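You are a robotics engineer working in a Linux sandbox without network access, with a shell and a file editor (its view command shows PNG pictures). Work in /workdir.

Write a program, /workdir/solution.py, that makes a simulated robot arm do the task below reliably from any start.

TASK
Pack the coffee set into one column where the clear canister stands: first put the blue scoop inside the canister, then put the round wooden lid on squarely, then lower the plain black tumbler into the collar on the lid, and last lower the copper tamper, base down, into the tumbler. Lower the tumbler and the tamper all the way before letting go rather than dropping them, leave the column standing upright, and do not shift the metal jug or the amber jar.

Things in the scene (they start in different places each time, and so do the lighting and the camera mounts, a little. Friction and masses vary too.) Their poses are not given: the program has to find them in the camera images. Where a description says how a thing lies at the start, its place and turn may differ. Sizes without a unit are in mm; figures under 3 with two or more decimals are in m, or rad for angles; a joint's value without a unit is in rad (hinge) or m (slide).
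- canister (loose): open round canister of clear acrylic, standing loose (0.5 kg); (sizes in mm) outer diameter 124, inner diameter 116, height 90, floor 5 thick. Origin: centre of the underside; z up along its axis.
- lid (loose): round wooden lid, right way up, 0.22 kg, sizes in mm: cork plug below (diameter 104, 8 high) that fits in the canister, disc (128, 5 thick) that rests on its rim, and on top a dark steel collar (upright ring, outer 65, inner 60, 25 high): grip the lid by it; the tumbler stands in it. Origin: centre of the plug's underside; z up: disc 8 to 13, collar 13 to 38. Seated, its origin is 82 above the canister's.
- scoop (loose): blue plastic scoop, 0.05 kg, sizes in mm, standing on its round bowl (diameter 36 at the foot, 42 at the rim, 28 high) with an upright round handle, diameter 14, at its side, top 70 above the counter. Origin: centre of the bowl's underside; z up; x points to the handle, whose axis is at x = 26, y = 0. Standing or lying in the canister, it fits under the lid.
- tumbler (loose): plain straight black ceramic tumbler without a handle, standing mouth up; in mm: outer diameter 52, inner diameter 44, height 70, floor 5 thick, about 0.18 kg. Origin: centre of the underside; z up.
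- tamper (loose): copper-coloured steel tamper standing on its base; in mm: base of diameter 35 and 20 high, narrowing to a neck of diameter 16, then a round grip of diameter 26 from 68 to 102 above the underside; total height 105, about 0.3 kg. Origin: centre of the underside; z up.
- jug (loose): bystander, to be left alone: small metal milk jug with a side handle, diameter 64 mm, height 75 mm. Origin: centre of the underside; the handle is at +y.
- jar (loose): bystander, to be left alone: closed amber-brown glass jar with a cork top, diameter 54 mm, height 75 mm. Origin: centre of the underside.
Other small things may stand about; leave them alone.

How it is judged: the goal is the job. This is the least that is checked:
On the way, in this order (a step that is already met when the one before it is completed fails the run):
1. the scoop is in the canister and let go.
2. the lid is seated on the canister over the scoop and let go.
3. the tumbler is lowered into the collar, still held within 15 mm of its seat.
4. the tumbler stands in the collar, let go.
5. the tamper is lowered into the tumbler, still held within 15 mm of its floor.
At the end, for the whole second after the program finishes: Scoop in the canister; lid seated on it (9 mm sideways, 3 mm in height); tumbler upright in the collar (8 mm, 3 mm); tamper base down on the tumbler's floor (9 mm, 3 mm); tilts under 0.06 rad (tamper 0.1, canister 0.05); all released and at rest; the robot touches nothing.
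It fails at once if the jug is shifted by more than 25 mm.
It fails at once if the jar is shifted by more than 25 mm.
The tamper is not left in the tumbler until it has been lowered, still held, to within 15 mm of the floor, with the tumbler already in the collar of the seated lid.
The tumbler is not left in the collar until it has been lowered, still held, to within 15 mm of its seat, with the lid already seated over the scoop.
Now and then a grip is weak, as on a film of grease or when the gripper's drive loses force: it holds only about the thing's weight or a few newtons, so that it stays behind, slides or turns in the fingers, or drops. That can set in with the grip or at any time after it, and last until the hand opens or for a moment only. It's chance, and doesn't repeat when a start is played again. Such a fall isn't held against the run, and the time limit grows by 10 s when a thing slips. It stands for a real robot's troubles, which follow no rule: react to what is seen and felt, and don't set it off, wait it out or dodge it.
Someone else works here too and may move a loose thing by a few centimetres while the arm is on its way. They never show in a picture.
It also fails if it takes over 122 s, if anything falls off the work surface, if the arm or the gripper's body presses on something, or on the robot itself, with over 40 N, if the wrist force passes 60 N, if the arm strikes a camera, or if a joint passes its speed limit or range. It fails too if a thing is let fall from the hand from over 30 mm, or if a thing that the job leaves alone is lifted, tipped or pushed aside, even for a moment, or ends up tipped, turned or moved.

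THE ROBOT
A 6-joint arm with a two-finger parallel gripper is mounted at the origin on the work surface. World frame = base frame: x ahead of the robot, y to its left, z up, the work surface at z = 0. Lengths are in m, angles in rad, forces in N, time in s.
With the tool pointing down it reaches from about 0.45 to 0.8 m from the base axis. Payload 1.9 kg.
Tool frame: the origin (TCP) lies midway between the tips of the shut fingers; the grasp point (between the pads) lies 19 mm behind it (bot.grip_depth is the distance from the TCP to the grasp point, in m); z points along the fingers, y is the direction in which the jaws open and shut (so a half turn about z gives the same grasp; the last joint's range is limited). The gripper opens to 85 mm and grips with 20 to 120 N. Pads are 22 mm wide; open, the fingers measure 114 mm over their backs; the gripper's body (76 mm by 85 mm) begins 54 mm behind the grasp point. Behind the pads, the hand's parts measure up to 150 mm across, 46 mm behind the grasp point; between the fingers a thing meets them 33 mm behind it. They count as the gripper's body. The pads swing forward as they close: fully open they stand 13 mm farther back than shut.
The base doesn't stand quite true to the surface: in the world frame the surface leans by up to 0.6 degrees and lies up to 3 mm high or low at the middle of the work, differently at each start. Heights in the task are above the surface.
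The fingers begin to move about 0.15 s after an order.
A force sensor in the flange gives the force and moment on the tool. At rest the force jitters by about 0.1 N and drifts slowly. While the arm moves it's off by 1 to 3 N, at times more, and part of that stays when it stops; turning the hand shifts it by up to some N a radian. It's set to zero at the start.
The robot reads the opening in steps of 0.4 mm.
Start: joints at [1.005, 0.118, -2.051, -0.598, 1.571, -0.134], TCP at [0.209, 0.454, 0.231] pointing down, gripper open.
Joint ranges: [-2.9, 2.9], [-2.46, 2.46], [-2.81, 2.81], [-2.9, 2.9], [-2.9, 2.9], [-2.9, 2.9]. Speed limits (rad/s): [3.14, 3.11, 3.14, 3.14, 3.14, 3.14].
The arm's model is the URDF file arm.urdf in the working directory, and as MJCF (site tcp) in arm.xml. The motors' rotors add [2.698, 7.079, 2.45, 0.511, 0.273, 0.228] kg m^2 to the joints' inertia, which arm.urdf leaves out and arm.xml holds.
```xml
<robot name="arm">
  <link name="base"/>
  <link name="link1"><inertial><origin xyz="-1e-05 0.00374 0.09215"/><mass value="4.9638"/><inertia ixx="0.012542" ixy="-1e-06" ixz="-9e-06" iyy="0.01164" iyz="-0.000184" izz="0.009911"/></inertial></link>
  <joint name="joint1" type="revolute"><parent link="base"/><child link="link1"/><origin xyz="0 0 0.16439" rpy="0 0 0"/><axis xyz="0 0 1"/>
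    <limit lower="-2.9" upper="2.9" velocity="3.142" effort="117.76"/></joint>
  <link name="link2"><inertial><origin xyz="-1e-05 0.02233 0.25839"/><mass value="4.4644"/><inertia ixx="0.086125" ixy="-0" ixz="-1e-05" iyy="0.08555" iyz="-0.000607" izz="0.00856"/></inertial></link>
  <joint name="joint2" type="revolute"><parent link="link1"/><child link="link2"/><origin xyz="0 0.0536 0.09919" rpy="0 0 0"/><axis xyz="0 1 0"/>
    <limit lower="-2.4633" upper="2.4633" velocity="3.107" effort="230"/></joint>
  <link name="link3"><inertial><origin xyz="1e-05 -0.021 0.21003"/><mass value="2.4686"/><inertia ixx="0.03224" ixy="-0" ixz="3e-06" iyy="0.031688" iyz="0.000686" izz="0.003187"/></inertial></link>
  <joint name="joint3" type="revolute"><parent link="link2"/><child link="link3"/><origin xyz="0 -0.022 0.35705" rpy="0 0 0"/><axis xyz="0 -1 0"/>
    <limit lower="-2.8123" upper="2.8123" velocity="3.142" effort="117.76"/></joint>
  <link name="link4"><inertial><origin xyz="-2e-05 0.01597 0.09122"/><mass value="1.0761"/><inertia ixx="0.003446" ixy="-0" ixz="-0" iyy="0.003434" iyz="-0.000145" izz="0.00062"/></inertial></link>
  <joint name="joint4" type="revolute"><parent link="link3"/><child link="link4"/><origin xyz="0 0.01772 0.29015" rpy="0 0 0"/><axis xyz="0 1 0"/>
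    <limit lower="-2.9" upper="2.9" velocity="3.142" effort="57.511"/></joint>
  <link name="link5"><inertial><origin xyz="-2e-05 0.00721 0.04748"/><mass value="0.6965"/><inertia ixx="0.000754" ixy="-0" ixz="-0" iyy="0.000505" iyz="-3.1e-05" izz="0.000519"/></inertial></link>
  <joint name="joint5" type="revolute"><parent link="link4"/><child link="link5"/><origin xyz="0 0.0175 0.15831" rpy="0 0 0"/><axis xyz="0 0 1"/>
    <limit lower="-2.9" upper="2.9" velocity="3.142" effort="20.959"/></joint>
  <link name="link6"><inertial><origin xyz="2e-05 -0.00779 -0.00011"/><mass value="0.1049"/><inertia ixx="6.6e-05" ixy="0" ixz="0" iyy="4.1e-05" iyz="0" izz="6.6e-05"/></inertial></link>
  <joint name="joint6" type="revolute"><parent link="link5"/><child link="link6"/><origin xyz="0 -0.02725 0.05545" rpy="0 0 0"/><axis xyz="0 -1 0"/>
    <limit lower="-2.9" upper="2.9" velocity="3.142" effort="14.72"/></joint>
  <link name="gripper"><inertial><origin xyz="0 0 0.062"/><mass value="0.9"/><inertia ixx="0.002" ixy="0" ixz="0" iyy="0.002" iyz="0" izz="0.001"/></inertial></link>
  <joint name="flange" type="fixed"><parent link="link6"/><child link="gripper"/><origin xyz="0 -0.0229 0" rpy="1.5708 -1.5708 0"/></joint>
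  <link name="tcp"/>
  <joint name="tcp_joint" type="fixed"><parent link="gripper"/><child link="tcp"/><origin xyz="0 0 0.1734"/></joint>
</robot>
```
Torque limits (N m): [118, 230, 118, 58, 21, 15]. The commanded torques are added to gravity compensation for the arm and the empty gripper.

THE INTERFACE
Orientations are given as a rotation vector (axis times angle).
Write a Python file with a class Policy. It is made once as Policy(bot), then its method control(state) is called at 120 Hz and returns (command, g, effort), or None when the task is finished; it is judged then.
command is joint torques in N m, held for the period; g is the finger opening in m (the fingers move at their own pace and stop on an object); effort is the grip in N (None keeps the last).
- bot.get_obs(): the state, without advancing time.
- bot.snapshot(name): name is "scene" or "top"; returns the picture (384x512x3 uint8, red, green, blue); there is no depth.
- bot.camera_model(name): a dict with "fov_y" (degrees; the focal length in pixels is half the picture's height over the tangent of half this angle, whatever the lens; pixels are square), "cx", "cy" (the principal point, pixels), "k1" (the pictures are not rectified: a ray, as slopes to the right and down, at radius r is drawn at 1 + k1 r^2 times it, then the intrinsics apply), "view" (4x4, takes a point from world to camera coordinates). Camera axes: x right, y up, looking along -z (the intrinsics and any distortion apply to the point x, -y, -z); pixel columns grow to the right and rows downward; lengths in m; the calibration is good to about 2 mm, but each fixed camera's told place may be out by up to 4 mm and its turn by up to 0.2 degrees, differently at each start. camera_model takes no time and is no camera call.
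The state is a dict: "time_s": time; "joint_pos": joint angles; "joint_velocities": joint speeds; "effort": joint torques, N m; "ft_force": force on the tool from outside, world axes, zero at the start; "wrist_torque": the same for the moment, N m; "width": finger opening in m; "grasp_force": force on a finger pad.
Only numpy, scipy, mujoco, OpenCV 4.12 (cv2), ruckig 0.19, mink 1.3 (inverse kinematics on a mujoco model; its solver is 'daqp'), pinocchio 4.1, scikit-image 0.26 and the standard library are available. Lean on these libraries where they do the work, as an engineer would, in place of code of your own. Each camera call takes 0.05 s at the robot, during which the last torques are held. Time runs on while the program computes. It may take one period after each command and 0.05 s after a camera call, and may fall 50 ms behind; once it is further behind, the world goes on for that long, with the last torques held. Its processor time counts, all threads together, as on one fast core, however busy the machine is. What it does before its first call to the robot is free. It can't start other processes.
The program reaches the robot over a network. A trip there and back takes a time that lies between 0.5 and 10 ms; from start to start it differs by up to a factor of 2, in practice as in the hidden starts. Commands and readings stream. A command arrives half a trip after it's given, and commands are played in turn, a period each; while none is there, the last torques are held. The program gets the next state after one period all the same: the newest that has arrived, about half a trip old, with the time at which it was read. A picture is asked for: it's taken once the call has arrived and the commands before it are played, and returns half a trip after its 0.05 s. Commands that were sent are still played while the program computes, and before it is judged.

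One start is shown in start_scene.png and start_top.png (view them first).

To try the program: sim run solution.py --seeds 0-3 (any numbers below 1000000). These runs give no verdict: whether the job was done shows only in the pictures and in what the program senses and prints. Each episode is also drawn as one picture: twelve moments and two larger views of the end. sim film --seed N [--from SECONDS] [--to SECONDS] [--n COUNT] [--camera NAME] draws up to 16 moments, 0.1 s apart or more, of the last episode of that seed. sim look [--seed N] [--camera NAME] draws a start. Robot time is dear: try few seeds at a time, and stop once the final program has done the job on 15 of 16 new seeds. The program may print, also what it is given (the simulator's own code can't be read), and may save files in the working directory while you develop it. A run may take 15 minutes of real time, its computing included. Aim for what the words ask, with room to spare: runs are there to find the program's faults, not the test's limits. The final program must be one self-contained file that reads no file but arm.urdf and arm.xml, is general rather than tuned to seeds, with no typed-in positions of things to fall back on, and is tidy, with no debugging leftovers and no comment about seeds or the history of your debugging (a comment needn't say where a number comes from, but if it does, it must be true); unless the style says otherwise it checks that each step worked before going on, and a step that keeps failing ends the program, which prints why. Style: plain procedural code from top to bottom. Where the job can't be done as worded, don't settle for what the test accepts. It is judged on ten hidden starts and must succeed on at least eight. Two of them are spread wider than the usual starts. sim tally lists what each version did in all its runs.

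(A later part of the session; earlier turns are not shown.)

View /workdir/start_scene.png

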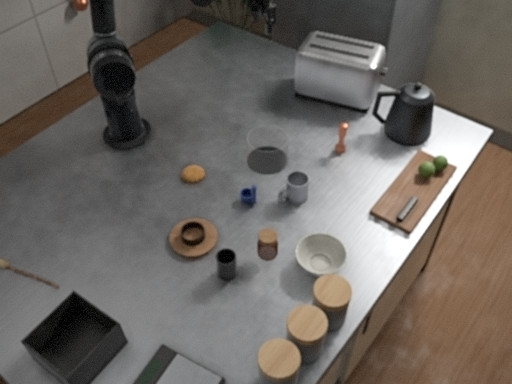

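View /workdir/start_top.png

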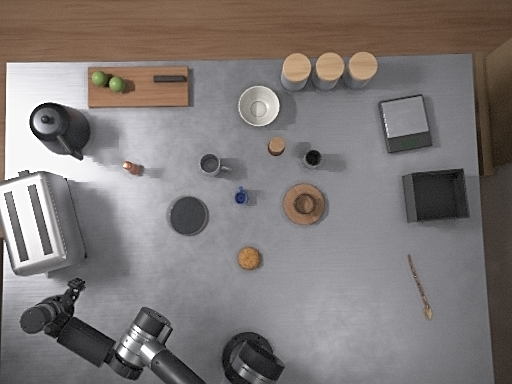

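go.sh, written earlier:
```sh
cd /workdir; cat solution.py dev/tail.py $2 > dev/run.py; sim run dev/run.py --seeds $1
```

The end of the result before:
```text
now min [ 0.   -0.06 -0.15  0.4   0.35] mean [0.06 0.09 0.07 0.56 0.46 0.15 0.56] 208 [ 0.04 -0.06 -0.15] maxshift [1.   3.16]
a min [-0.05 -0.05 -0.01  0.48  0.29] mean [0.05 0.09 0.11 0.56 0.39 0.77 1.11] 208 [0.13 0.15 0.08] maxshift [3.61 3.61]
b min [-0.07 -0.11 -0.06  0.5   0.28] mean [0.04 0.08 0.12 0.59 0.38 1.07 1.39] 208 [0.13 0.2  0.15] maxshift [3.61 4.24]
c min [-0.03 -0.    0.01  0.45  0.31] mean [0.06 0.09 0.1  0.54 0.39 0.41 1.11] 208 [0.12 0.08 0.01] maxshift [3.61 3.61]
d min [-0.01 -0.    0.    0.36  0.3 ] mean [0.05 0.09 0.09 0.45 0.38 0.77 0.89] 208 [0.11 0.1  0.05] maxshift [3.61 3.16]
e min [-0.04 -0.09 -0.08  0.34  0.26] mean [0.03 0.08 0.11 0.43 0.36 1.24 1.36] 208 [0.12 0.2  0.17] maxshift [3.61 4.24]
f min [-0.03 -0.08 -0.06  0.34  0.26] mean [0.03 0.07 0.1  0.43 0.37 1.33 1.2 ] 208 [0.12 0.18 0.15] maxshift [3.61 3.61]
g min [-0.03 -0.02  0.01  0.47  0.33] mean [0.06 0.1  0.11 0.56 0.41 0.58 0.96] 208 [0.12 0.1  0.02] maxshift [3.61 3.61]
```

```bash
cd /workdir && cp solution.py old/v28.py && PYTHONPATH=dev python - <<'EOF'
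s=open('solution.py').read()
def rep(a,b):
    global s
    assert s.count(a)==1,a
    s=s.replace(a,b)
rep('''    "canister": [(circle(60, 0), "dark", 0.6), (circle(58, 5), "dark", 0.15), (circle(57, 90), "dark", 0.25)],''',
    '''    "canister": [(circle(60, 0), "dark", 0.5), (circle(58, 5) + circle(57, 90), "through", 0.5)],''')
rep('''how its inside differs from its outside, weight).
''','''how its inside differs from its outside, weight).
# "through" is dark where two pieces overlap: the canister's floor seen through its mouth.
''')
rep('''maps = {"dark": dark, "edge": dark}''','''maps = {"dark": dark, "edge": dark, "through": dark}''')
rep('''def outline(camera, pieces):
    """Evenly spaced pixels on the outline of the pieces, with outward normals."""
    zoom = 6
    drawn = [project(camera, piece) for piece in pieces]
''','''def outline(drawn):
    """Evenly spaced pixels on the outline of projected pieces, with outward normals."""
    zoom = 6
''')
rep('''            pixels, normals = (a.astype(np.float32) for a in outline(camera, placed(pieces, at)))
''','''            drawn = [project(camera, piece) for piece in placed(pieces, at)]
            if kind == "through":
                area, overlap = cv2.intersectConvexConvex(*(cv2.convexHull(np.float32(d)) for d in drawn))
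                if area < 200:
                    continue
                drawn = [overlap.reshape(-1, 2)]
            pixels, normals = (a.astype(np.float32) for a in outline(drawn))
''')
open('solution.py','w').write(s)
EOF
python - <<'EOF'
import re
t=open('/workdir/dev/can2.py').read()
t=re.sub(r"V=\{'now':(.*?\],)\n.*?\n\}", lambda m:"""L=c(58,5)+c(57,90)
V={'now':"""+m.group(1)+"""
 'a':[(c(60,0),'dark',.5),(L,'through',.5)],
 'b':[(c(60,0),'dark',.6),(L,'through',.4)],
 'c':[(c(60,0),'dark',.4),(L,'through',.6)],
 'd':[(c(60,0),'dark',.5),(c(58,5)+c(58,90),'through',.5)],
 'e':[(c(60,0),'dark',.5),(c(59,3)+c(57,90),'through',.5)],
 'f':[(c(61,1),'dark',.5),(L,'through',.5)],
 'g':[(c(60,0),'dark',.5),(c(57,5)+c(56,90),'through',.5)],
}""",t,flags=re.S)
open('/workdir/dev/can2.py','w').write(t)
EOF
python dev/can2.py; python dev/can.py
```

```text
now min [ 0.   -0.06 -0.15  0.4   0.35] mean [0.06 0.09 0.07 0.56 0.46 0.15 0.56] 208 [ 0.04 -0.06 -0.15] maxshift [1.   3.16]
a min [-0.01 -0.01 -0.07  0.49  0.52] mean [0.05 0.1  0.11 0.6  0.61 1.06 1.73] 208 [ 0.04 -0.01 -0.07] maxshift [2. 5.]
b min [-0.01 -0.07 -0.15  0.45  0.5 ] mean [0.05 0.09 0.09 0.6  0.61 0.93 1.75] 208 [-0.01 -0.07 -0.15] maxshift [1.41 5.  ]
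c min [-0.   -0.    0.01  0.5   0.54] mean [0.05 0.1  0.11 0.6  0.62 1.24 1.8 ] 208 [0.04 0.03 0.01] maxshift [2.24 5.  ]
d min [-0.01 -0.03 -0.08  0.5   0.46] mean [0.04 0.08 0.09 0.6  0.61 1.37 2.13] 208 [ 0.03 -0.03 -0.08] maxshift [2.24 5.  ]
e min [-0.   -0.   -0.06  0.51  0.52] mean [0.05 0.1  0.12 0.62 0.61 0.94 1.86] 208 [ 0.05  0.   -0.06] maxshift [2.24 5.  ]
f min [-0.    0.03 -0.02  0.53  0.53] mean [0.05 0.1  0.13 0.63 0.63 1.27 1.23] 208 [ 0.07  0.05 -0.02] maxshift [2.24 4.12]
g min [ 0.   -0.03 -0.09  0.45  0.5 ] mean [0.07 0.11 0.08 0.55 0.61 1.17 1.71] 208 [ 0.04 -0.03 -0.09] maxshift [2. 5.]
g0_86      [ 527.6 -274.8   -0.6] top 0.68(  0,  0) 0.47( 12,-11) | scene 0.58( -1, -1) 0.04( 26, -8) | both 0.63(  0,  0) 0.09(-30,-34)
g10_163    [382.9 273.5  -0.8] top 0.69(  1,  0) 0.48(  2, 15) | scene 0.65( -3,  0) 0.22( 31,  3) | both 0.67(  0,  0) 0.41(  2, 14)
g11_39681  [480.6 262.    1.2] top 0.68(  0,  0) 0.52(  4, 17) | scene 0.70( -1, -1) | both 0.69(  0,  0) 0.45(  4, 15)
g12_24022  [ 559.2 -335.5    1.3] top 0.65( -1, -1) 0.44( 13,-15) | scene 0.68( -1,  0) 0.21( 22, 33) | both 0.66( -1, -1) 0.16( 33, 35)
g13_8271   [ 449.8 -208.9    0.5] top 0.65(  1, -1) 0.15(-32, 21) | scene 0.67(  0,  0) 0.14( 34,-35) | both 0.66(  0,  0) 0.10( 33,-35)
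g14_6802   [413.6 212.7   0.8] top 0.68(  1,  0) 0.50(  5, 13) | scene 0.63( -1,  3) 0.37(  2,-20) | both 0.66(  0,  0) 0.22( 35,  7)
g15_33306  [ 572.7 -256.3    0.5] top 0.65(  0,  0) 0.25(-12, 21) | scene 0.63(  0,  0) | both 0.64(  0,  0) 0.09(-24,-35)
g16_3508   [ 380.3 -319.     1.1] top 0.69(  0,  0) 0.28( -6, 20) | scene 0.72(  0,  0) 0.07( 35,-35) | both 0.71(  0,  0) 0.08( 35,-35)
g17_4130   [429.8 171.5   0.2] top 0.62(  0,  0) 0.10( 35,-18) | scene 0.80( -1,  1) 0.08(-28, 24) | both 0.68(  0,  0) 0.08(-33, 30)
g18_25371  [ 345.1 -314.9   -0.7] top 0.72(  0,  0) 0.29(  1, 21) | scene 0.60( -1, -1) 0.09( 35,-31) | both 0.66(  0,  0) 0.08( 35,-30)
g19_13613  [ 595.9 -108.9   -0. ] top 0.71(  1,  0) 0.24( 12,-19) | scene 0.62( -2, -1) 0.16( 35,-35) | both 0.66(  0,  0) 0.15( 12,-18)
g1_21187   [420.4 250.3   2.5] top 0.71(  0,  0) 0.55(  3, 15) | scene 0.70( -1,  1) 0.14(-31,-35) | both 0.71(  0,  0) 0.07(-34, 34)
g2_10207   [ 364.2 -303.9   -1.5] top 0.70(  0,  0) 0.29(  0, 21) | scene 0.65(  0,  0) 0.12( 35,-35) | both 0.68(  0,  0) 0.12( -1,-33)
g3_13463   [ 403.7 -159.6   -0. ] top 0.77(  0,  0) 0.17( -2,-22) | scene 0.68( -1,  0) 0.17( 28,-35) | both 0.72(  0,  0) 0.14( 28,-35)
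g4_13069   [429.8 192.6   1.3] top 0.70(  1,  0) 0.55(  4, 13) | scene 0.68( -2, -1) 0.19( 26, 28) | both 0.69(  0,  0) 0.18( 23, 32)
g5_31433   [475.4 115.    1.3] top 0.75(  1,  1) 0.15(-35, 27) | scene 0.71( -1,  0) 0.23( 28,-17) | both 0.74(  0,  0) 0.14(-34, 27)
g6_15795   [ 490.  -283.1   -0.6] top 0.68(  0,  1) 0.27(-11, 21) | scene 0.64(  0,  0) 0.09( 26, -8) | both 0.66(  0,  0) 0.08( 14,-35)
g7_34429   [483.6 140.3   0.7] top 0.72(  2,  5) 0.20( 22,  3) | scene 0.74(  0,  1) 0.26(-29, -8) | both 0.72(  0,  0) 0.22( 22,  6)
g8_4770    [ 544.  -167.7    0.7] top 0.72(  0,  0) 0.25( 33,  5) | scene 0.70(  0,  0) 0.12( 34, -7) | both 0.71(  0,  0) 0.20( 31,  7)
g9_42469   [354.3 275.3  -1.2] top 0.71(  0,  0) 0.57( -1, 15) | scene 0.68(  0,  0) 0.15( 33,-29) | both 0.70(  0,  0) 0.32(  1,-15)
01109      [ 461.  -203.8    1. ] top 0.76(  0, -1) 0.27(-11, 21) | scene 0.60( -2,  2) 0.08( 35,-35) | both 0.66(  0,  0) 0.12( 35, -1)
17451      [434.9 334.9   0.3] top 0.61(  0,  1) 0.35(  4, 19) | scene 0.71( -1,  0) 0.02(-34, 35) | both 0.64(  0,  1) 0.31( -4,-18)
21657      [510.7 243.7   0.9] top 0.67(  0,  0) 0.50(  9, 16) | scene 0.76( -1,  0) 0.29( 30, -5) | both 0.70(  0,  0) 0.45(  9, 15)
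27526      [472.1 136.9   0.4] top 0.67(  1,  1) 0.16( 12, 33) | scene 0.75( -1, -1) 0.18(  9,-27) | both 0.69(  0,  1) 0.13( 20,-30)
34022      [ 461.2 -283.8    1.3] top 0.65(  0,  0) 0.28( -7, 20) | scene 0.63( -1,  0) 0.08( 32, -3) | both 0.64(  0,  0) 0.03( 35,-34)
45949      [ 363.7 -316.7    2.4] top 0.68(  0,  0) 0.29(  1, 23) | scene 0.69(  0,  0) 0.18( -9,-27) | both 0.68(  0,  0) 0.07(-32,-32)
49128      [424.7 324.2   2.1] top 0.59(  1, 16) 0.58( -2, -2) | scene 0.71( -1,  0) 0.29( 31, 14) | both 0.62( -1, -2) 0.52(  1, 15)
```

```bash
cd /workdir && cp old/v28.py solution.py && python - <<'EOF'
s=open('solution.py').read()
def rep(a,b):
    global s
    assert s.count(a)==1,a
    s=s.replace(a,b)
rep('''def fit_apart(name, at):
    """Fit the thing in each camera by itself, so that the cameras' errors do not matter."""
    above = fit(name, at, 0.008, clear_masks(name, at, ["top"]))
    aside = fit(name, above, 0.018, clear_masks(name, at, ["scene"]))
    return above, aside
''','''def fit_apart(name, at, reach):
    """Fit the thing in each camera by itself, so that the cameras' errors do not matter."""
    above = fit(name, at, reach, clear_masks(name, at, ["top"]))
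    aside = fit(name, above, 0.018, clear_masks(name, at, ["scene"]))
    return above, aside


def add_pair(name, above, aside):
    rig.pairs.append((project(rig.cameras["top"], middle(name, above)),
                      project(rig.cameras["scene"], middle(name, aside)), HEIGHT[name] / 2))
''')
rep('fits = [fit_apart(name, at) for at in places]','fits = [fit_apart(name, at, 0.008) for at in places]')
rep('''        if name in ("lid", "canister", "tamper", "tumbler"):
            rig.pairs.append((project(rig.cameras["top"], middle(name, above)),
                              project(rig.cameras["scene"], middle(name, aside)), HEIGHT[name] / 2))
    calibrate()
''','''        if name in ("lid", "tamper", "tumbler"):
            add_pair(name, above, aside)
    calibrate()
    # From above alone the clear canister's rim can pass for the edge of its floor, so both cameras decide.
    rig.things["canister"] = refit("canister", pose(on_surface(rig.things["canister"].p), surface_frame()), 0.03)
    add_pair("canister", *fit_apart("canister", rig.things["canister"], 0.0))
    calibrate()
''')
open('solution.py','w').write(s)
EOF
cat > dev/can3.py <<'EOF'
import sys; sys.path.insert(0,'dev'); sys.path.insert(0,'old')
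from can import *
import v28, time
c=circle
W={'now':MARKS['canister'],'g':[(c(60,0),'dark',.5),(c(58,5),'dark',.1),(c(57,90),'dark',.4)]}
_r=s.refit; info={}
def refit(name,at,reach):
    f=_r(name,at,reach)
    if reach==0.03:
        g=grid(0.035,0.001); sc=scores(name,f,g,clear_masks(name,f,CAMERAS),1.0)[0]; d=np.linalg.norm(g,axis=1)
        info['m']=(sc[d<.003].max(),sc[d>.006].max()); info['px']=project(rig.cameras['top'],f.p)
    return f
s.refit=refit
for key,told,st,pics in starts():
    R=v28.rig; R.told=told; R.fix=np.zeros(15); R.cameras={n:v28.make_camera(n,R.fix) for n in CAMERAS}
    R.state=st; R.things={}; R.held=None; R.packed=[]; R.pairs=[]; R.anchors=[]; line='%-10s'%key
    for k,w in W.items():
        MARKS['canister']=w
        survey(told,st,pics)
        if k=='now':
            R.views=rig.views; v28.look=lambda: iter(())
            for _ in v28.first_survey(): pass
        line+=' | %s %.2f vs %.2f dpx %s diff %s'%(k,*info['m'],info['px']-project(rig.cameras['top'],rig.things['canister'].p),(rig.things['canister'].p-R.things['canister'].p)*1e3)
        if k=='now': line+=' others %.1f'%max(1e3*np.linalg.norm(rig.things[n].p-R.things[n].p) for n in BODY if n!='canister')
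    print(line)
EOF
python dev/can3.py
```

```text
g0_86      | now 0.44 vs 0.31 dpx [ 0.3 -0.1] diff [0.  0.1 0.1] others 0.7 | g 0.43 vs 0.29 dpx [ 0.2 -0.1] diff [ 1.4  1.6 -0.3]
g10_163    | now 0.53 vs 0.40 dpx [-0.  0.] diff [-0.   0.  -0.1] others 1.2 | g 0.51 vs 0.35 dpx [0.1 0. ] diff [ 0.2  0.4 -0.1]
g11_39681  | now 0.50 vs 0.39 dpx [0.1 0. ] diff [-0.   0.1  0. ] others 0.3 | g 0.45 vs 0.34 dpx [-0.  0.] diff [0.3 0.3 0.1]
g12_24022  | now 0.49 vs 0.38 dpx [ 0.1 -0.1] diff [ 0.   0.1 -0. ] others 0.5 | g 0.47 vs 0.35 dpx [0. 0.] diff [ 0.5  0.5 -0. ]
g13_8271   | now 0.50 vs 0.41 dpx [ 0.1 -0.1] diff [-0.1 -0.  -0. ] others 0.0 | g 0.48 vs 0.38 dpx [ 0.  -0.2] diff [ 0.4  0.4 -0.1]
g14_6802   | now 0.50 vs 0.39 dpx [-0.2  0. ] diff [ 0.2 -0.   0.1] others 0.4 | g 0.47 vs 0.35 dpx [-0.2 -0. ] diff [0.5 0.3 0. ]
g15_33306  | now 0.46 vs 0.35 dpx [ 0.  -0.1] diff [ 0.  -0.3 -0. ] others 0.4 | g 0.45 vs 0.33 dpx [ 0.1 -0.1] diff [0.3 0.3 0. ]
g16_3508   | now 0.52 vs 0.42 dpx [ 0.1 -0.1] diff [-0.3 -0.  -0.1] others 0.4 | g 0.50 vs 0.38 dpx [-0. -0.] diff [0.  0.3 0.1]
g17_4130   | now 0.48 vs 0.48 dpx [-0.3  0.3] diff [-0.3  0.2 -0.1] others 1.0 | g 0.44 vs 0.41 dpx [-0.2  0.4] diff [0.1 0.  0.5]
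g18_25371  | now 0.46 vs 0.38 dpx [ 0.3 -0.2] diff [-0.   0.3 -0.2] others 0.4 | g 0.45 vs 0.34 dpx [ 0.3 -0.2] diff [-0.   0.2 -0.3]
g19_13613  | now 0.51 vs 0.38 dpx [-0.   0.1] diff [-0.  -0.  -0.1] others 0.3 | g 0.51 vs 0.35 dpx [ 0.1 -0. ] diff [ 0.   0.3 -0.1]
g1_21187   | now 0.53 vs 0.40 dpx [ 0.1 -0. ] diff [-0.  0.  0.] others 0.4 | g 0.51 vs 0.36 dpx [-0.  0.] diff [0.3 0.  0. ]
g2_10207   | now 0.48 vs 0.40 dpx [ 0.1 -0.1] diff [0.2 0.  0.1] others 0.7 | g 0.46 vs 0.34 dpx [ 0.2 -0.2] diff [ 0.2  0.3 -0. ]
g3_13463   | now 0.54 vs 0.44 dpx [ 0.1 -0. ] diff [-0.  -0.3  0.1] others 1.7 | g 0.50 vs 0.41 dpx [ 0.5 -0.6] diff [-0.7  1.6 -0.9]
g4_13069   | now 0.54 vs 0.43 dpx [0.  0.1] diff [-0.   0.3  0. ] others 0.3 | g 0.51 vs 0.38 dpx [0.  0.1] diff [ 0.1  0.6 -0. ]
g5_31433   | now 0.59 vs 0.52 dpx [0.1 0. ] diff [ 0.3 -0.   0. ] others 0.4 | g 0.57 vs 0.48 dpx [-0.1 -0. ] diff [ 0.1 -0.  -0. ]
g6_15795   | now 0.46 vs 0.37 dpx [ 0.1 -0.1] diff [ 0.  -0.2  0. ] others 0.7 | g 0.46 vs 0.33 dpx [ 0.2 -0.1] diff [0.3 0.5 0. ]
g7_34429   | now 0.51 vs 0.49 dpx [ 0.  -0.1] diff [-0.   0.   0.1] others 0.7 | g 0.47 vs 0.43 dpx [-0.1  0. ] diff [-0.3  0.1  0.2]
g8_4770    | now 0.54 vs 0.39 dpx [ 0.  -0.1] diff [ 0.3 -0.3 -0.3] others 2.1 | g 0.53 vs 0.37 dpx [ 0.  -0.1] diff [ 0.9  0.  -0.4]
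g9_42469   | now 0.49 vs 0.39 dpx [ 0.1 -0.2] diff [ 0.  -0.   0.1] others 0.4 | g 0.47 vs 0.35 dpx [ 0.1 -0.2] diff [ 0.1  0.3 -0.1]
01109      | now 0.49 vs 0.43 dpx [-0.1  0.1] diff [-0. -0.  0.] others 0.3 | g 0.45 vs 0.39 dpx [-0.2  0.3] diff [-1.9  2.8 -0.1]
17451      | now 0.49 vs 0.36 dpx [ 0.1 -0.1] diff [-0.1  0.1 -0.1] others 0.3 | g 0.45 vs 0.31 dpx [ 0.1 -0. ] diff [ 0.2  0.4 -0.3]
21657      | now 0.54 vs 0.42 dpx [ 0.  -0.1] diff [-0.  0.  0.] others 0.3 | g 0.49 vs 0.38 dpx [ 0. -0.] diff [0.1 0.3 0. ]
27526      | now 0.54 vs 0.44 dpx [-0.  0.] diff [-0.  0.  0.] others 0.4 | g 0.50 vs 0.40 dpx [-0.  0.] diff [-0.   0.3  0.1]
34022      | now 0.46 vs 0.36 dpx [0.  0.1] diff [-0.  -0.3 -0. ] others 0.4 | g 0.45 vs 0.35 dpx [-0.1  0.1] diff [-0.  0. -0.]
45949      | now 0.50 vs 0.38 dpx [-0.1 -0. ] diff [ 0.3 -0.3 -0.1] others 0.4 | g 0.48 vs 0.35 dpx [-0.  -0.1] diff [ 0.4  0.2 -0. ]
49128      | now 0.41 vs 0.38 dpx [-0.5 -0. ] diff [  2.7 -19.9   2.3] others 7.3 | g 0.40 vs 0.30 dpx [-0.5  0.1] diff [  2.6 -19.1   2.3]
```

```bash
cd /workdir && sed -i 's/(circle(60, 0), "dark", 0.6), (circle(58, 5), "dark", 0.15), (circle(57, 90), "dark", 0.25)/(circle(60, 0), "dark", 0.55), (circle(58, 5), "dark", 0.12), (circle(57, 90), "dark", 0.33)/' solution.py && sed -i "s/^W=.*/W={'now':MARKS['canister']}/" dev/can3.py && python dev/can3.py; awk 'length>120' solution.py; diff old/v28.py solution.py; sh dev/go.sh 208 dev/t2.py
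```

```text
g0_86      | now 0.43 vs 0.30 dpx [ 0.2 -0.1] diff [ 0.9  1.  -0.3] others 1.0
g10_163    | now 0.52 vs 0.37 dpx [-0.   0.1] diff [ 0.2  0.1 -0. ] others 1.2
g11_39681  | now 0.47 vs 0.36 dpx [-0.   0.1] diff [ 0.3 -0.   0.1] others 0.6
g12_24022  | now 0.48 vs 0.36 dpx [ 0.1 -0.1] diff [ 0.2  0.3 -0. ] others 0.7
g13_8271   | now 0.49 vs 0.39 dpx [-0.  -0.1] diff [ 0.2  0.1 -0.1] others 0.3
g14_6802   | now 0.48 vs 0.37 dpx [-0.1  0.1] diff [0.5 0.3 0. ] others 0.3
g15_33306  | now 0.46 vs 0.33 dpx [ 0.  -0.1] diff [ 0.1 -0.  -0. ] others 0.4
g16_3508   | now 0.51 vs 0.39 dpx [ 0.  -0.1] diff [-0.3 -0.  -0. ] others 0.3
g17_4130   | now 0.46 vs 0.44 dpx [-0.2  0.3] diff [-0.5  0.2  0.1] others 1.0
g18_25371  | now 0.46 vs 0.36 dpx [ 0.2 -0.2] diff [-0.   0.3 -0.3] others 0.4
g19_13613  | now 0.51 vs 0.37 dpx [-0. -0.] diff [ 0.   0.  -0.1] others 0.4
g1_21187   | now 0.52 vs 0.37 dpx [-0. -0.] diff [-0.  0.  0.] others 0.4
g2_10207   | now 0.47 vs 0.36 dpx [ 0.2 -0.2] diff [-0.1  0.3  0. ] others 0.7
g3_13463   | now 0.52 vs 0.42 dpx [ 0.3 -0. ] diff [ 0.3  0.6 -0.2] others 1.7
g4_13069   | now 0.52 vs 0.40 dpx [-0.1  0.1] diff [-0.2  0.3 -0. ] others 0.3
g5_31433   | now 0.58 vs 0.50 dpx [ 0.  -0.1] diff [ 0.3 -0.   0. ] others 0.6
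g6_15795   | now 0.46 vs 0.34 dpx [0.2 0. ] diff [0.3 0.2 0.1] others 0.7
g7_34429   | now 0.49 vs 0.46 dpx [-0.1 -0. ] diff [-0.   0.   0.1] others 0.7
g8_4770    | now 0.53 vs 0.38 dpx [ 0.1 -0.1] diff [ 0.6  0.  -0.3] others 2.1
g9_42469   | now 0.48 vs 0.37 dpx [-0.  -0.2] diff [ 0.1 -0.  -0.1] others 0.4
01109      | now 0.45 vs 0.40 dpx [-0.9  0.6] diff [-0.3  0.2 -0. ] others 0.4
17451      | now 0.47 vs 0.33 dpx [ 0.1 -0. ] diff [ 0.2  0.3 -0.2] others 0.3
21657      | now 0.51 vs 0.39 dpx [ 0. -0.] diff [0.3 0.  0. ] others 0.3
27526      | now 0.52 vs 0.42 dpx [0.1 0. ] diff [-0.   0.3  0. ] others 0.3
34022      | now 0.46 vs 0.35 dpx [0.  0.1] diff [-0.  0. -0.] others 0.4
45949      | now 0.49 vs 0.36 dpx [ 0.  -0.1] diff [ 0.1  0.1 -0. ] others 0.3
49128      | now 0.41 vs 0.34 dpx [-0.6  0.1] diff [  2.6 -19.4   2.3] others 7.0
94c94
<     "canister": [(circle(60, 0), "dark", 0.6), (circle(58, 5), "dark", 0.15), (circle(57, 90), "dark", 0.25)],
---
>     "canister": [(circle(60, 0), "dark", 0.55), (circle(58, 5), "dark", 0.12), (circle(57, 90), "dark", 0.33)],
606c606
< def fit_apart(name, at):
---
> def fit_apart(name, at, reach):
608c608
<     above = fit(name, at, 0.008, clear_masks(name, at, ["top"]))
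---
>     above = fit(name, at, reach, clear_masks(name, at, ["top"]))
612a613,617
> def add_pair(name, above, aside):
>     rig.pairs.append((project(rig.cameras["top"], middle(name, above)),
>                       project(rig.cameras["scene"], middle(name, aside)), HEIGHT[name] / 2))
> 
> 
636c641
<         fits = [fit_apart(name, at) for at in places]
---
>         fits = [fit_apart(name, at, 0.008) for at in places]
641,643c646,651
<         if name in ("lid", "canister", "tamper", "tumbler"):
<             rig.pairs.append((project(rig.cameras["top"], middle(name, above)),
<                               project(rig.cameras["scene"], middle(name, aside)), HEIGHT[name] / 2))
---
>         if name in ("lid", "tamper", "tumbler"):
>             add_pair(name, above, aside)
>     calibrate()
>     # From above alone the clear canister's rim can pass for the edge of its floor, so both cameras decide.
>     rig.things["canister"] = refit("canister", pose(on_surface(rig.things["canister"].p), surface_frame()), 0.03)
>     add_pair("canister", *fit_apart("canister", rig.things["canister"], 0.0))
seed 208: ran (82.9 s, 2.73 s of it while the program computed)
  peaks (forces smoothed over 0.04 s; joint_speed as a share of its limit): {'wrist_N': 12.55, 'joint_speed': 0.61}
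  printed:
    7.3 took scoop [606.03 153.59  52.95] [ 23.54 -10.72  47.27] [ 0.25 -0.84  5.3 ]
    10.0 slide scoop [-1.4  0.   0. ]
    14.2 contact scoop True err mm -0.7 held [ 22.14 -10.72  47.27] tcp [422.28 315.88  53.58] base [425.3  321.7    2.06] surf [ 0.25 -0.84  5.3 ]
    23.1 The grip on the lid is weak; gripping again.
    25.3 took lid [ 444.66 -235.4    19.14] [-0.21  0.09 14.18] [ 0.21 -0.83  5.39]
    29.8 slide lid [0. 0. 0.]
    32.1 contact lid True err mm -2.0 held [-0.21  0.09 14.18] tcp [425.04 321.23  96.22] base [424.74 321.42   2.04] surf [ 0.21 -0.83  5.39]
    40.9 took tumbler [ 534.83 -327.25   41.05] [ 0.03 -0.13 38.05] [ 0.21 -0.83  5.39]
    41.3 Trying again: the tumbler is slipping.
    55.2 took tumbler [ 535.53 -327.68   41.18] [-0.01 -0.13 37.98] [ 0.21 -0.83  5.39]
    60.1 slide tumbler [0. 0. 0.]
    62.8 contact tumbler True err mm 0.6 held [-0.01 -0.13 37.98] tcp [425.26 320.75 133.64] base [424.9  321.13  82.03] surf [ 0.21 -0.83  5.39]
    71.2 took tamper [ 574.34 -112.15   78.73] [-0.03 -0.07 75.13] [ 0.21 -0.83  5.39]
    75.1 slide tamper [0. 0. 0.]
    78.5 contact tamper True err mm 0.3 held [-0.03 -0.07 75.13] tcp [425.47 320.8  176.14] base [425.18 321.07  95.66] surf [ 0.21 -0.83  5.39]
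    81.3 The coffee set is packed.
    log 49128
seed 208 drawn, picture: /workdir/pics/film_89_208.png
1 run
```

```bash
cd /workdir && sim run solution.py --seeds 300-307 && python dev/ends.py $(ls pics/film_*_30[0-7].png); sim tally | tail -1
```

View /workdir/dev/ends.png

```text
seed 300: ran (62.69 s, 1.83 s of it while the program computed)
  peaks (forces smoothed over 0.04 s; joint_speed as a share of its limit): {'wrist_N': 18.2, 'joint_speed': 0.61}; upsets: ['scoop was moved 15 mm at 2.9 s']
  printed:
    The scoop has been moved.
    The grip on the scoop is weak; gripping again.
    The coffee set is packed.
seed 301: ran (61.94 s, 1.66 s of it while the program computed)
  peaks (forces smoothed over 0.04 s; joint_speed as a share of its limit): {'wrist_N': 12.9, 'joint_speed': 0.61}; upsets: ['scoop was moved 23 mm at 2.5 s']
  printed:
    The scoop has been moved.
    The coffee set is packed.
seed 302: ran (74.38 s, 5.49 s of it while the program computed)
  peaks (forces smoothed over 0.04 s; joint_speed as a share of its limit): {'wrist_N': 8.46, 'joint_speed': 0.61}; upsets: ['scoop was moved 35 mm at 3.6 s']
  printed:
    The scoop has been moved.
    Trying again: the fingers did not close on the scoop.
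    The coffee set is packed.
seed 303: ran (61.65 s, 1.44 s of it while the program computed)
  peaks (forces smoothed over 0.04 s; joint_speed as a share of its limit): {'wrist_N': 14.65, 'joint_speed': 0.61}
  printed:
    The coffee set is packed.
seed 304: ran (65.37 s, 2.06 s of it while the program computed)
  peaks (forces smoothed over 0.04 s; joint_speed as a share of its limit): {'wrist_N': 14.14, 'joint_speed': 0.61}
  printed:
    The grip on the tumbler is weak; gripping again.
    The coffee set is packed.
seed 305: ran (64.06 s, 2.27 s of it while the program computed)
  peaks (forces smoothed over 0.04 s; joint_speed as a share of its limit): {'wrist_N': 14.2, 'joint_speed': 0.61}; upsets: ['scoop was moved 32 mm at 3.0 s']
  printed:
    The scoop has been moved.
    The coffee set is packed.
seed 306: ran (61.88 s, 2.53 s of it while the program computed)
  peaks (forces smoothed over 0.04 s; joint_speed as a share of its limit): {'wrist_N': 20.82, 'joint_speed': 0.61}; upsets: ['scoop was moved 31 mm at 3.1 s']
  printed:
    The scoop has been moved.
    The coffee set is packed.
seed 307: ran (61.48 s, 1.51 s of it while the program computed)
  peaks (forces smoothed over 0.04 s; joint_speed as a share of its limit): {'wrist_N': 14.57, 'joint_speed': 0.61}
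  printed:
    The coffee set is packed.
seed 300 drawn, picture: /workdir/pics/film_97_300.png
seed 301 drawn, picture: /workdir/pics/film_97_301.png
seed 302 drawn, picture: /workdir/pics/film_97_302.png
seed 303 drawn, picture: /workdir/pics/film_97_303.png
seed 304 drawn, picture: /workdir/pics/film_97_304.png
seed 305 drawn, picture: /workdir/pics/film_97_305.png
seed 306 drawn, picture: /workdir/pics/film_97_306.png
seed 307 drawn, picture: /workdir/pics/film_97_307.png
8 run
version 31, solution.py as it stands: 8 runs, on seeds 300-307; peak wrist force 21 N, highest fall 0 mm, largest shift of a thing to be left alone 0 mm
```

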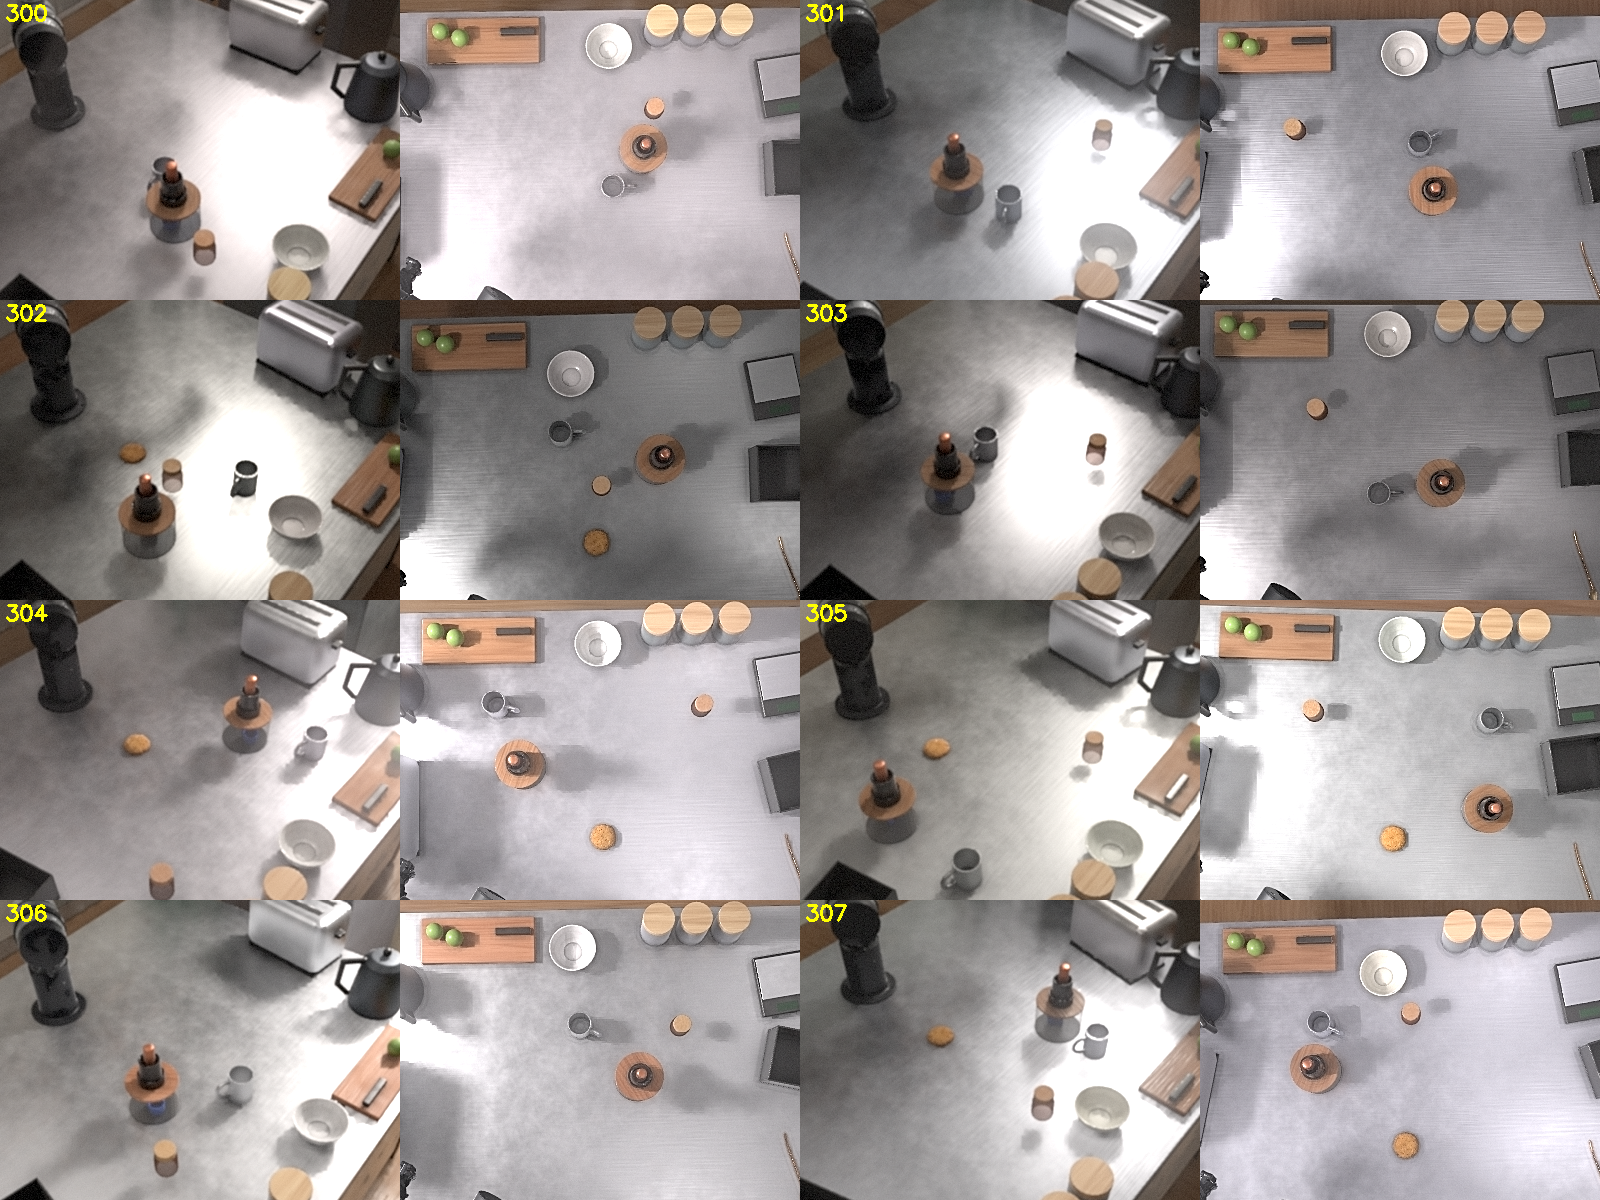

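```bash
cd /workdir && sim film --seed 302 --from 3 --to 27 --n 16 --camera scene; sim run solution.py --seeds 308-315 && python dev/ends.py $(ls pics/film_*_30[89].png pics/film_*_31[0-5].png); sim tally | tail -8; cp $(ls -t pics/part_*_302.png | head -1) dev/zoom.png
```

View /workdir/dev/ends.png

View /workdir/dev/zoom.png

```text
picture: /workdir/pics/part_5_302.png
seed 308: ran (67.94 s, 2.56 s of it while the program computed)
  peaks (forces smoothed over 0.04 s; joint_speed as a share of its limit): {'wrist_N': 11.74, 'joint_speed': 0.61}; upsets: ['scoop was moved 21 mm at 3.2 s']
  printed:
    The scoop has been moved.
    The grip on the tumbler is weak; gripping again.
    The coffee set is packed.
seed 309: ran (62.14 s, 2.12 s of it while the program computed)
  peaks (forces smoothed over 0.04 s; joint_speed as a share of its limit): {'wrist_N': 11.98, 'joint_speed': 0.61}
  printed:
    The coffee set is packed.
seed 310: ran (73.14 s, 2.37 s of it while the program computed)
  peaks (forces smoothed over 0.04 s; joint_speed as a share of its limit): {'wrist_N': 17.54, 'joint_speed': 0.61}
  printed:
    Trying again: the lid may not be seated.
    The coffee set is packed.
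seed 311: ran (62.06 s, 1.67 s of it while the program computed)
  peaks (forces smoothed over 0.04 s; joint_speed as a share of its limit): {'wrist_N': 16.11, 'joint_speed': 0.61}
  printed:
    The coffee set is packed.
seed 312: ran (60.1 s, 2.51 s of it while the program computed)
  peaks (forces smoothed over 0.04 s; joint_speed as a share of its limit): {'wrist_N': 19.66, 'joint_speed': 0.61}; upsets: ['scoop was moved 31 mm at 4.0 s']
  printed:
    The scoop has been moved.
    The coffee set is packed.
seed 313: ran (60.89 s, 2.58 s of it while the program computed)
  peaks (forces smoothed over 0.04 s; joint_speed as a share of its limit): {'wrist_N': 17.12, 'joint_speed': 0.61}; upsets: ['scoop was moved 16 mm at 3.2 s']
  printed:
    The scoop has been moved.
    The coffee set is packed.
seed 314: ran (67.2 s, 2.47 s of it while the program computed)
  peaks (forces smoothed over 0.04 s; joint_speed as a share of its limit): {'wrist_N': 15.75, 'joint_speed': 0.61}; upsets: ['scoop was moved 18 mm at 3.8 s']
  printed:
    The scoop has been moved.
    The coffee set is packed.
seed 315: ran (61.53 s, 1.64 s of it while the program computed)
  peaks (forces smoothed over 0.04 s; joint_speed as a share of its limit): {'wrist_N': 9.67, 'joint_speed': 0.61}
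  printed:
    The coffee set is packed.
seed 308 drawn, picture: /workdir/pics/film_105_308.png
seed 309 drawn, picture: /workdir/pics/film_105_309.png
seed 310 drawn, picture: /workdir/pics/film_105_310.png
seed 311 drawn, picture: /workdir/pics/film_105_311.png
seed 312 drawn, picture: /workdir/pics/film_105_312.png
seed 313 drawn, picture: /workdir/pics/film_105_313.png
seed 314 drawn, picture: /workdir/pics/film_105_314.png
seed 315 drawn, picture: /workdir/pics/film_105_315.png
8 run
version 24, solution.py: 10 runs, on seeds 100-109; peak wrist force 22 N, highest fall 0 mm, largest shift of a thing to be left alone 0 mm
version 25, dev/run.py: 2 runs, on seeds 108-109; peak wrist force 17 N, highest fall 0 mm, largest shift of a thing to be left alone 0 mm
version 26, dev/run.py: 1 runs, on seeds 109; peak wrist force 17 N, highest fall 0 mm, largest shift of a thing to be left alone 0 mm
version 27, dev/run.py: 1 runs, on seeds 109; peak wrist force 11 N, highest fall 0 mm, largest shift of a thing to be left alone 0 mm
version 28, solution.py: 16 runs, on seeds 200-215; peak wrist force 22 N, highest fall 0 mm, largest shift of a thing to be left alone 0 mm
version 29, dev/run.py: 1 runs, on seeds 208; peak wrist force 17 N, highest fall 0 mm, largest shift of a thing to be left alone 0 mm
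version 30, dev/run.py: 1 runs, on seeds 208; peak wrist force 13 N, highest fall 0 mm, largest shift of a thing to be left alone 0 mm
version 31, solution.py as it stands: 16 runs, on seeds 300-315; peak wrist force 21 N, highest fall 0 mm, largest shift of a thing to be left alone 0 mm
```

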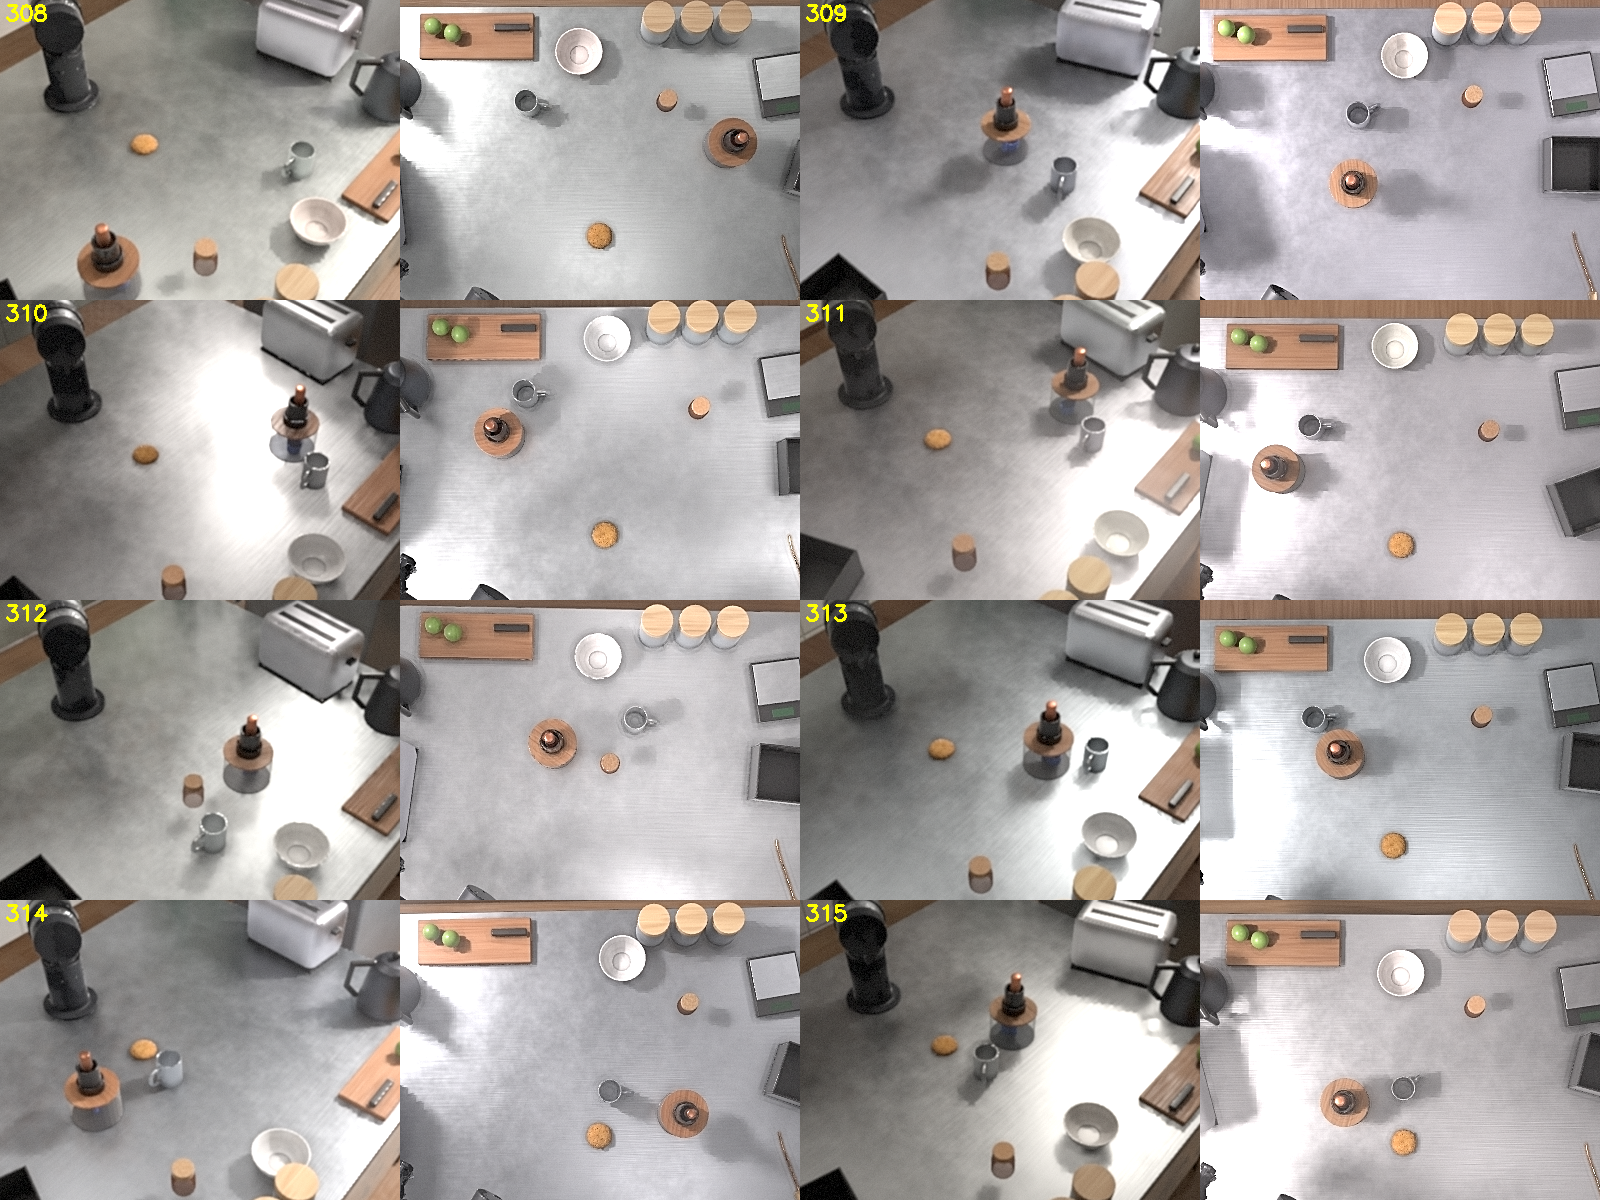

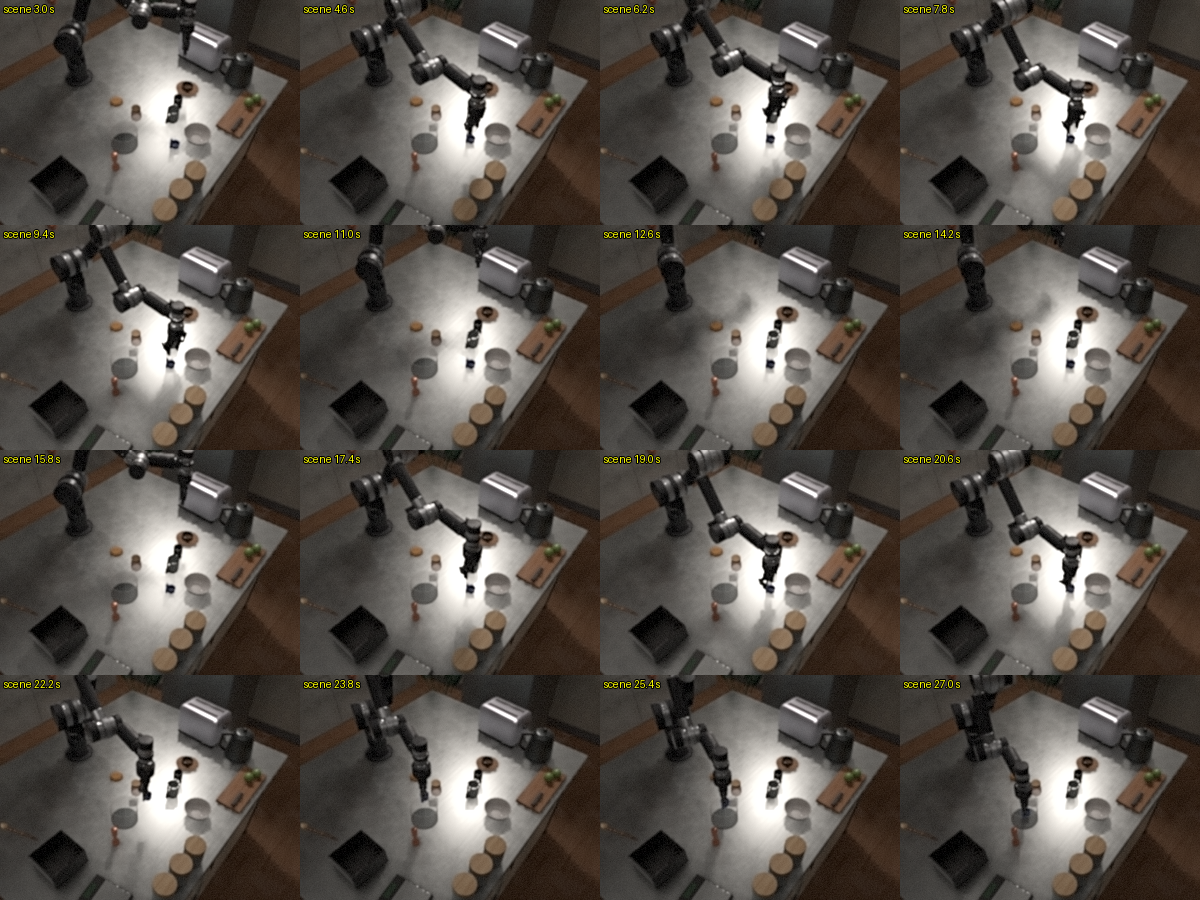

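```bash
cd /workdir && python -c "
import cv2,numpy as np,glob
t=[]
for s in (301,302,305,307,308,312,314):
    im=cv2.imread(glob.glob('pics/film_*_%d.png'%s)[0]); x,y=(0,225) if s!=302 else (300,225)
    c=cv2.resize(im[y+50:y+190,x+60:x+210],None,fx=2.6,fy=2.6,interpolation=cv2.INTER_CUBIC); cv2.putText(c,str(s),(5,20),0,.7,(0,255,255),2); t.append(c)
im=cv2.imread('pics/film_105_310.png'); t.append(cv2.resize(im[800:898,942:1047],t[0].shape[1::-1],interpolation=cv2.INTER_CUBIC))
cv2.imwrite('dev/zoom.png',np.clip(np.vstack([np.hstack(t[:4]),np.hstack(t[4:])])*1.25,0,255).astype('uint8'))"
grep -n -i -E "seed|debug|open\(|pickle|note\(" solution.py; wc -l solution.py; sim tally | tail -1
```

View /workdir/dev/zoom.png

```text
1196 solution.py
version 31, solution.py as it stands: 16 runs, on seeds 300-315; peak wrist force 21 N, highest fall 0 mm, largest shift of a thing to be left alone 0 mm
```

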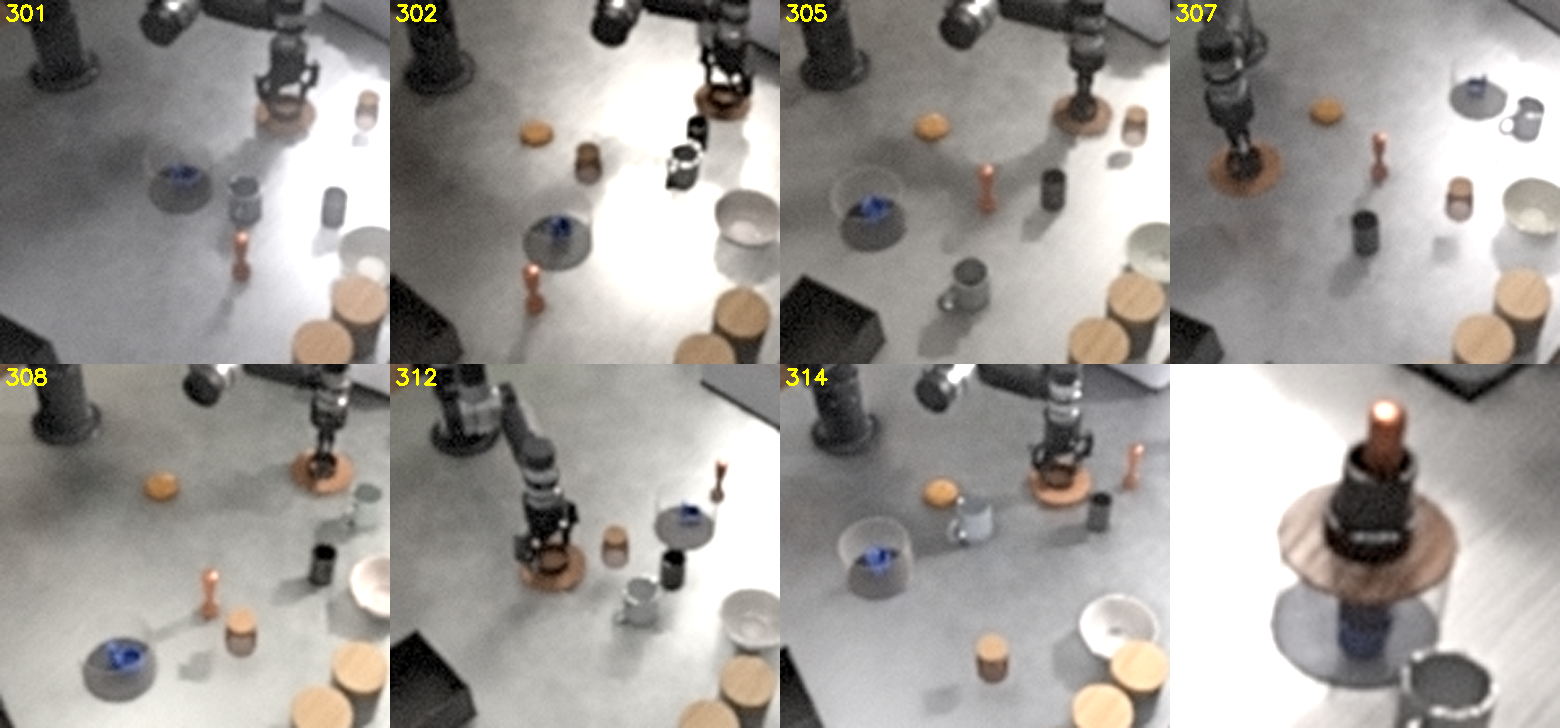

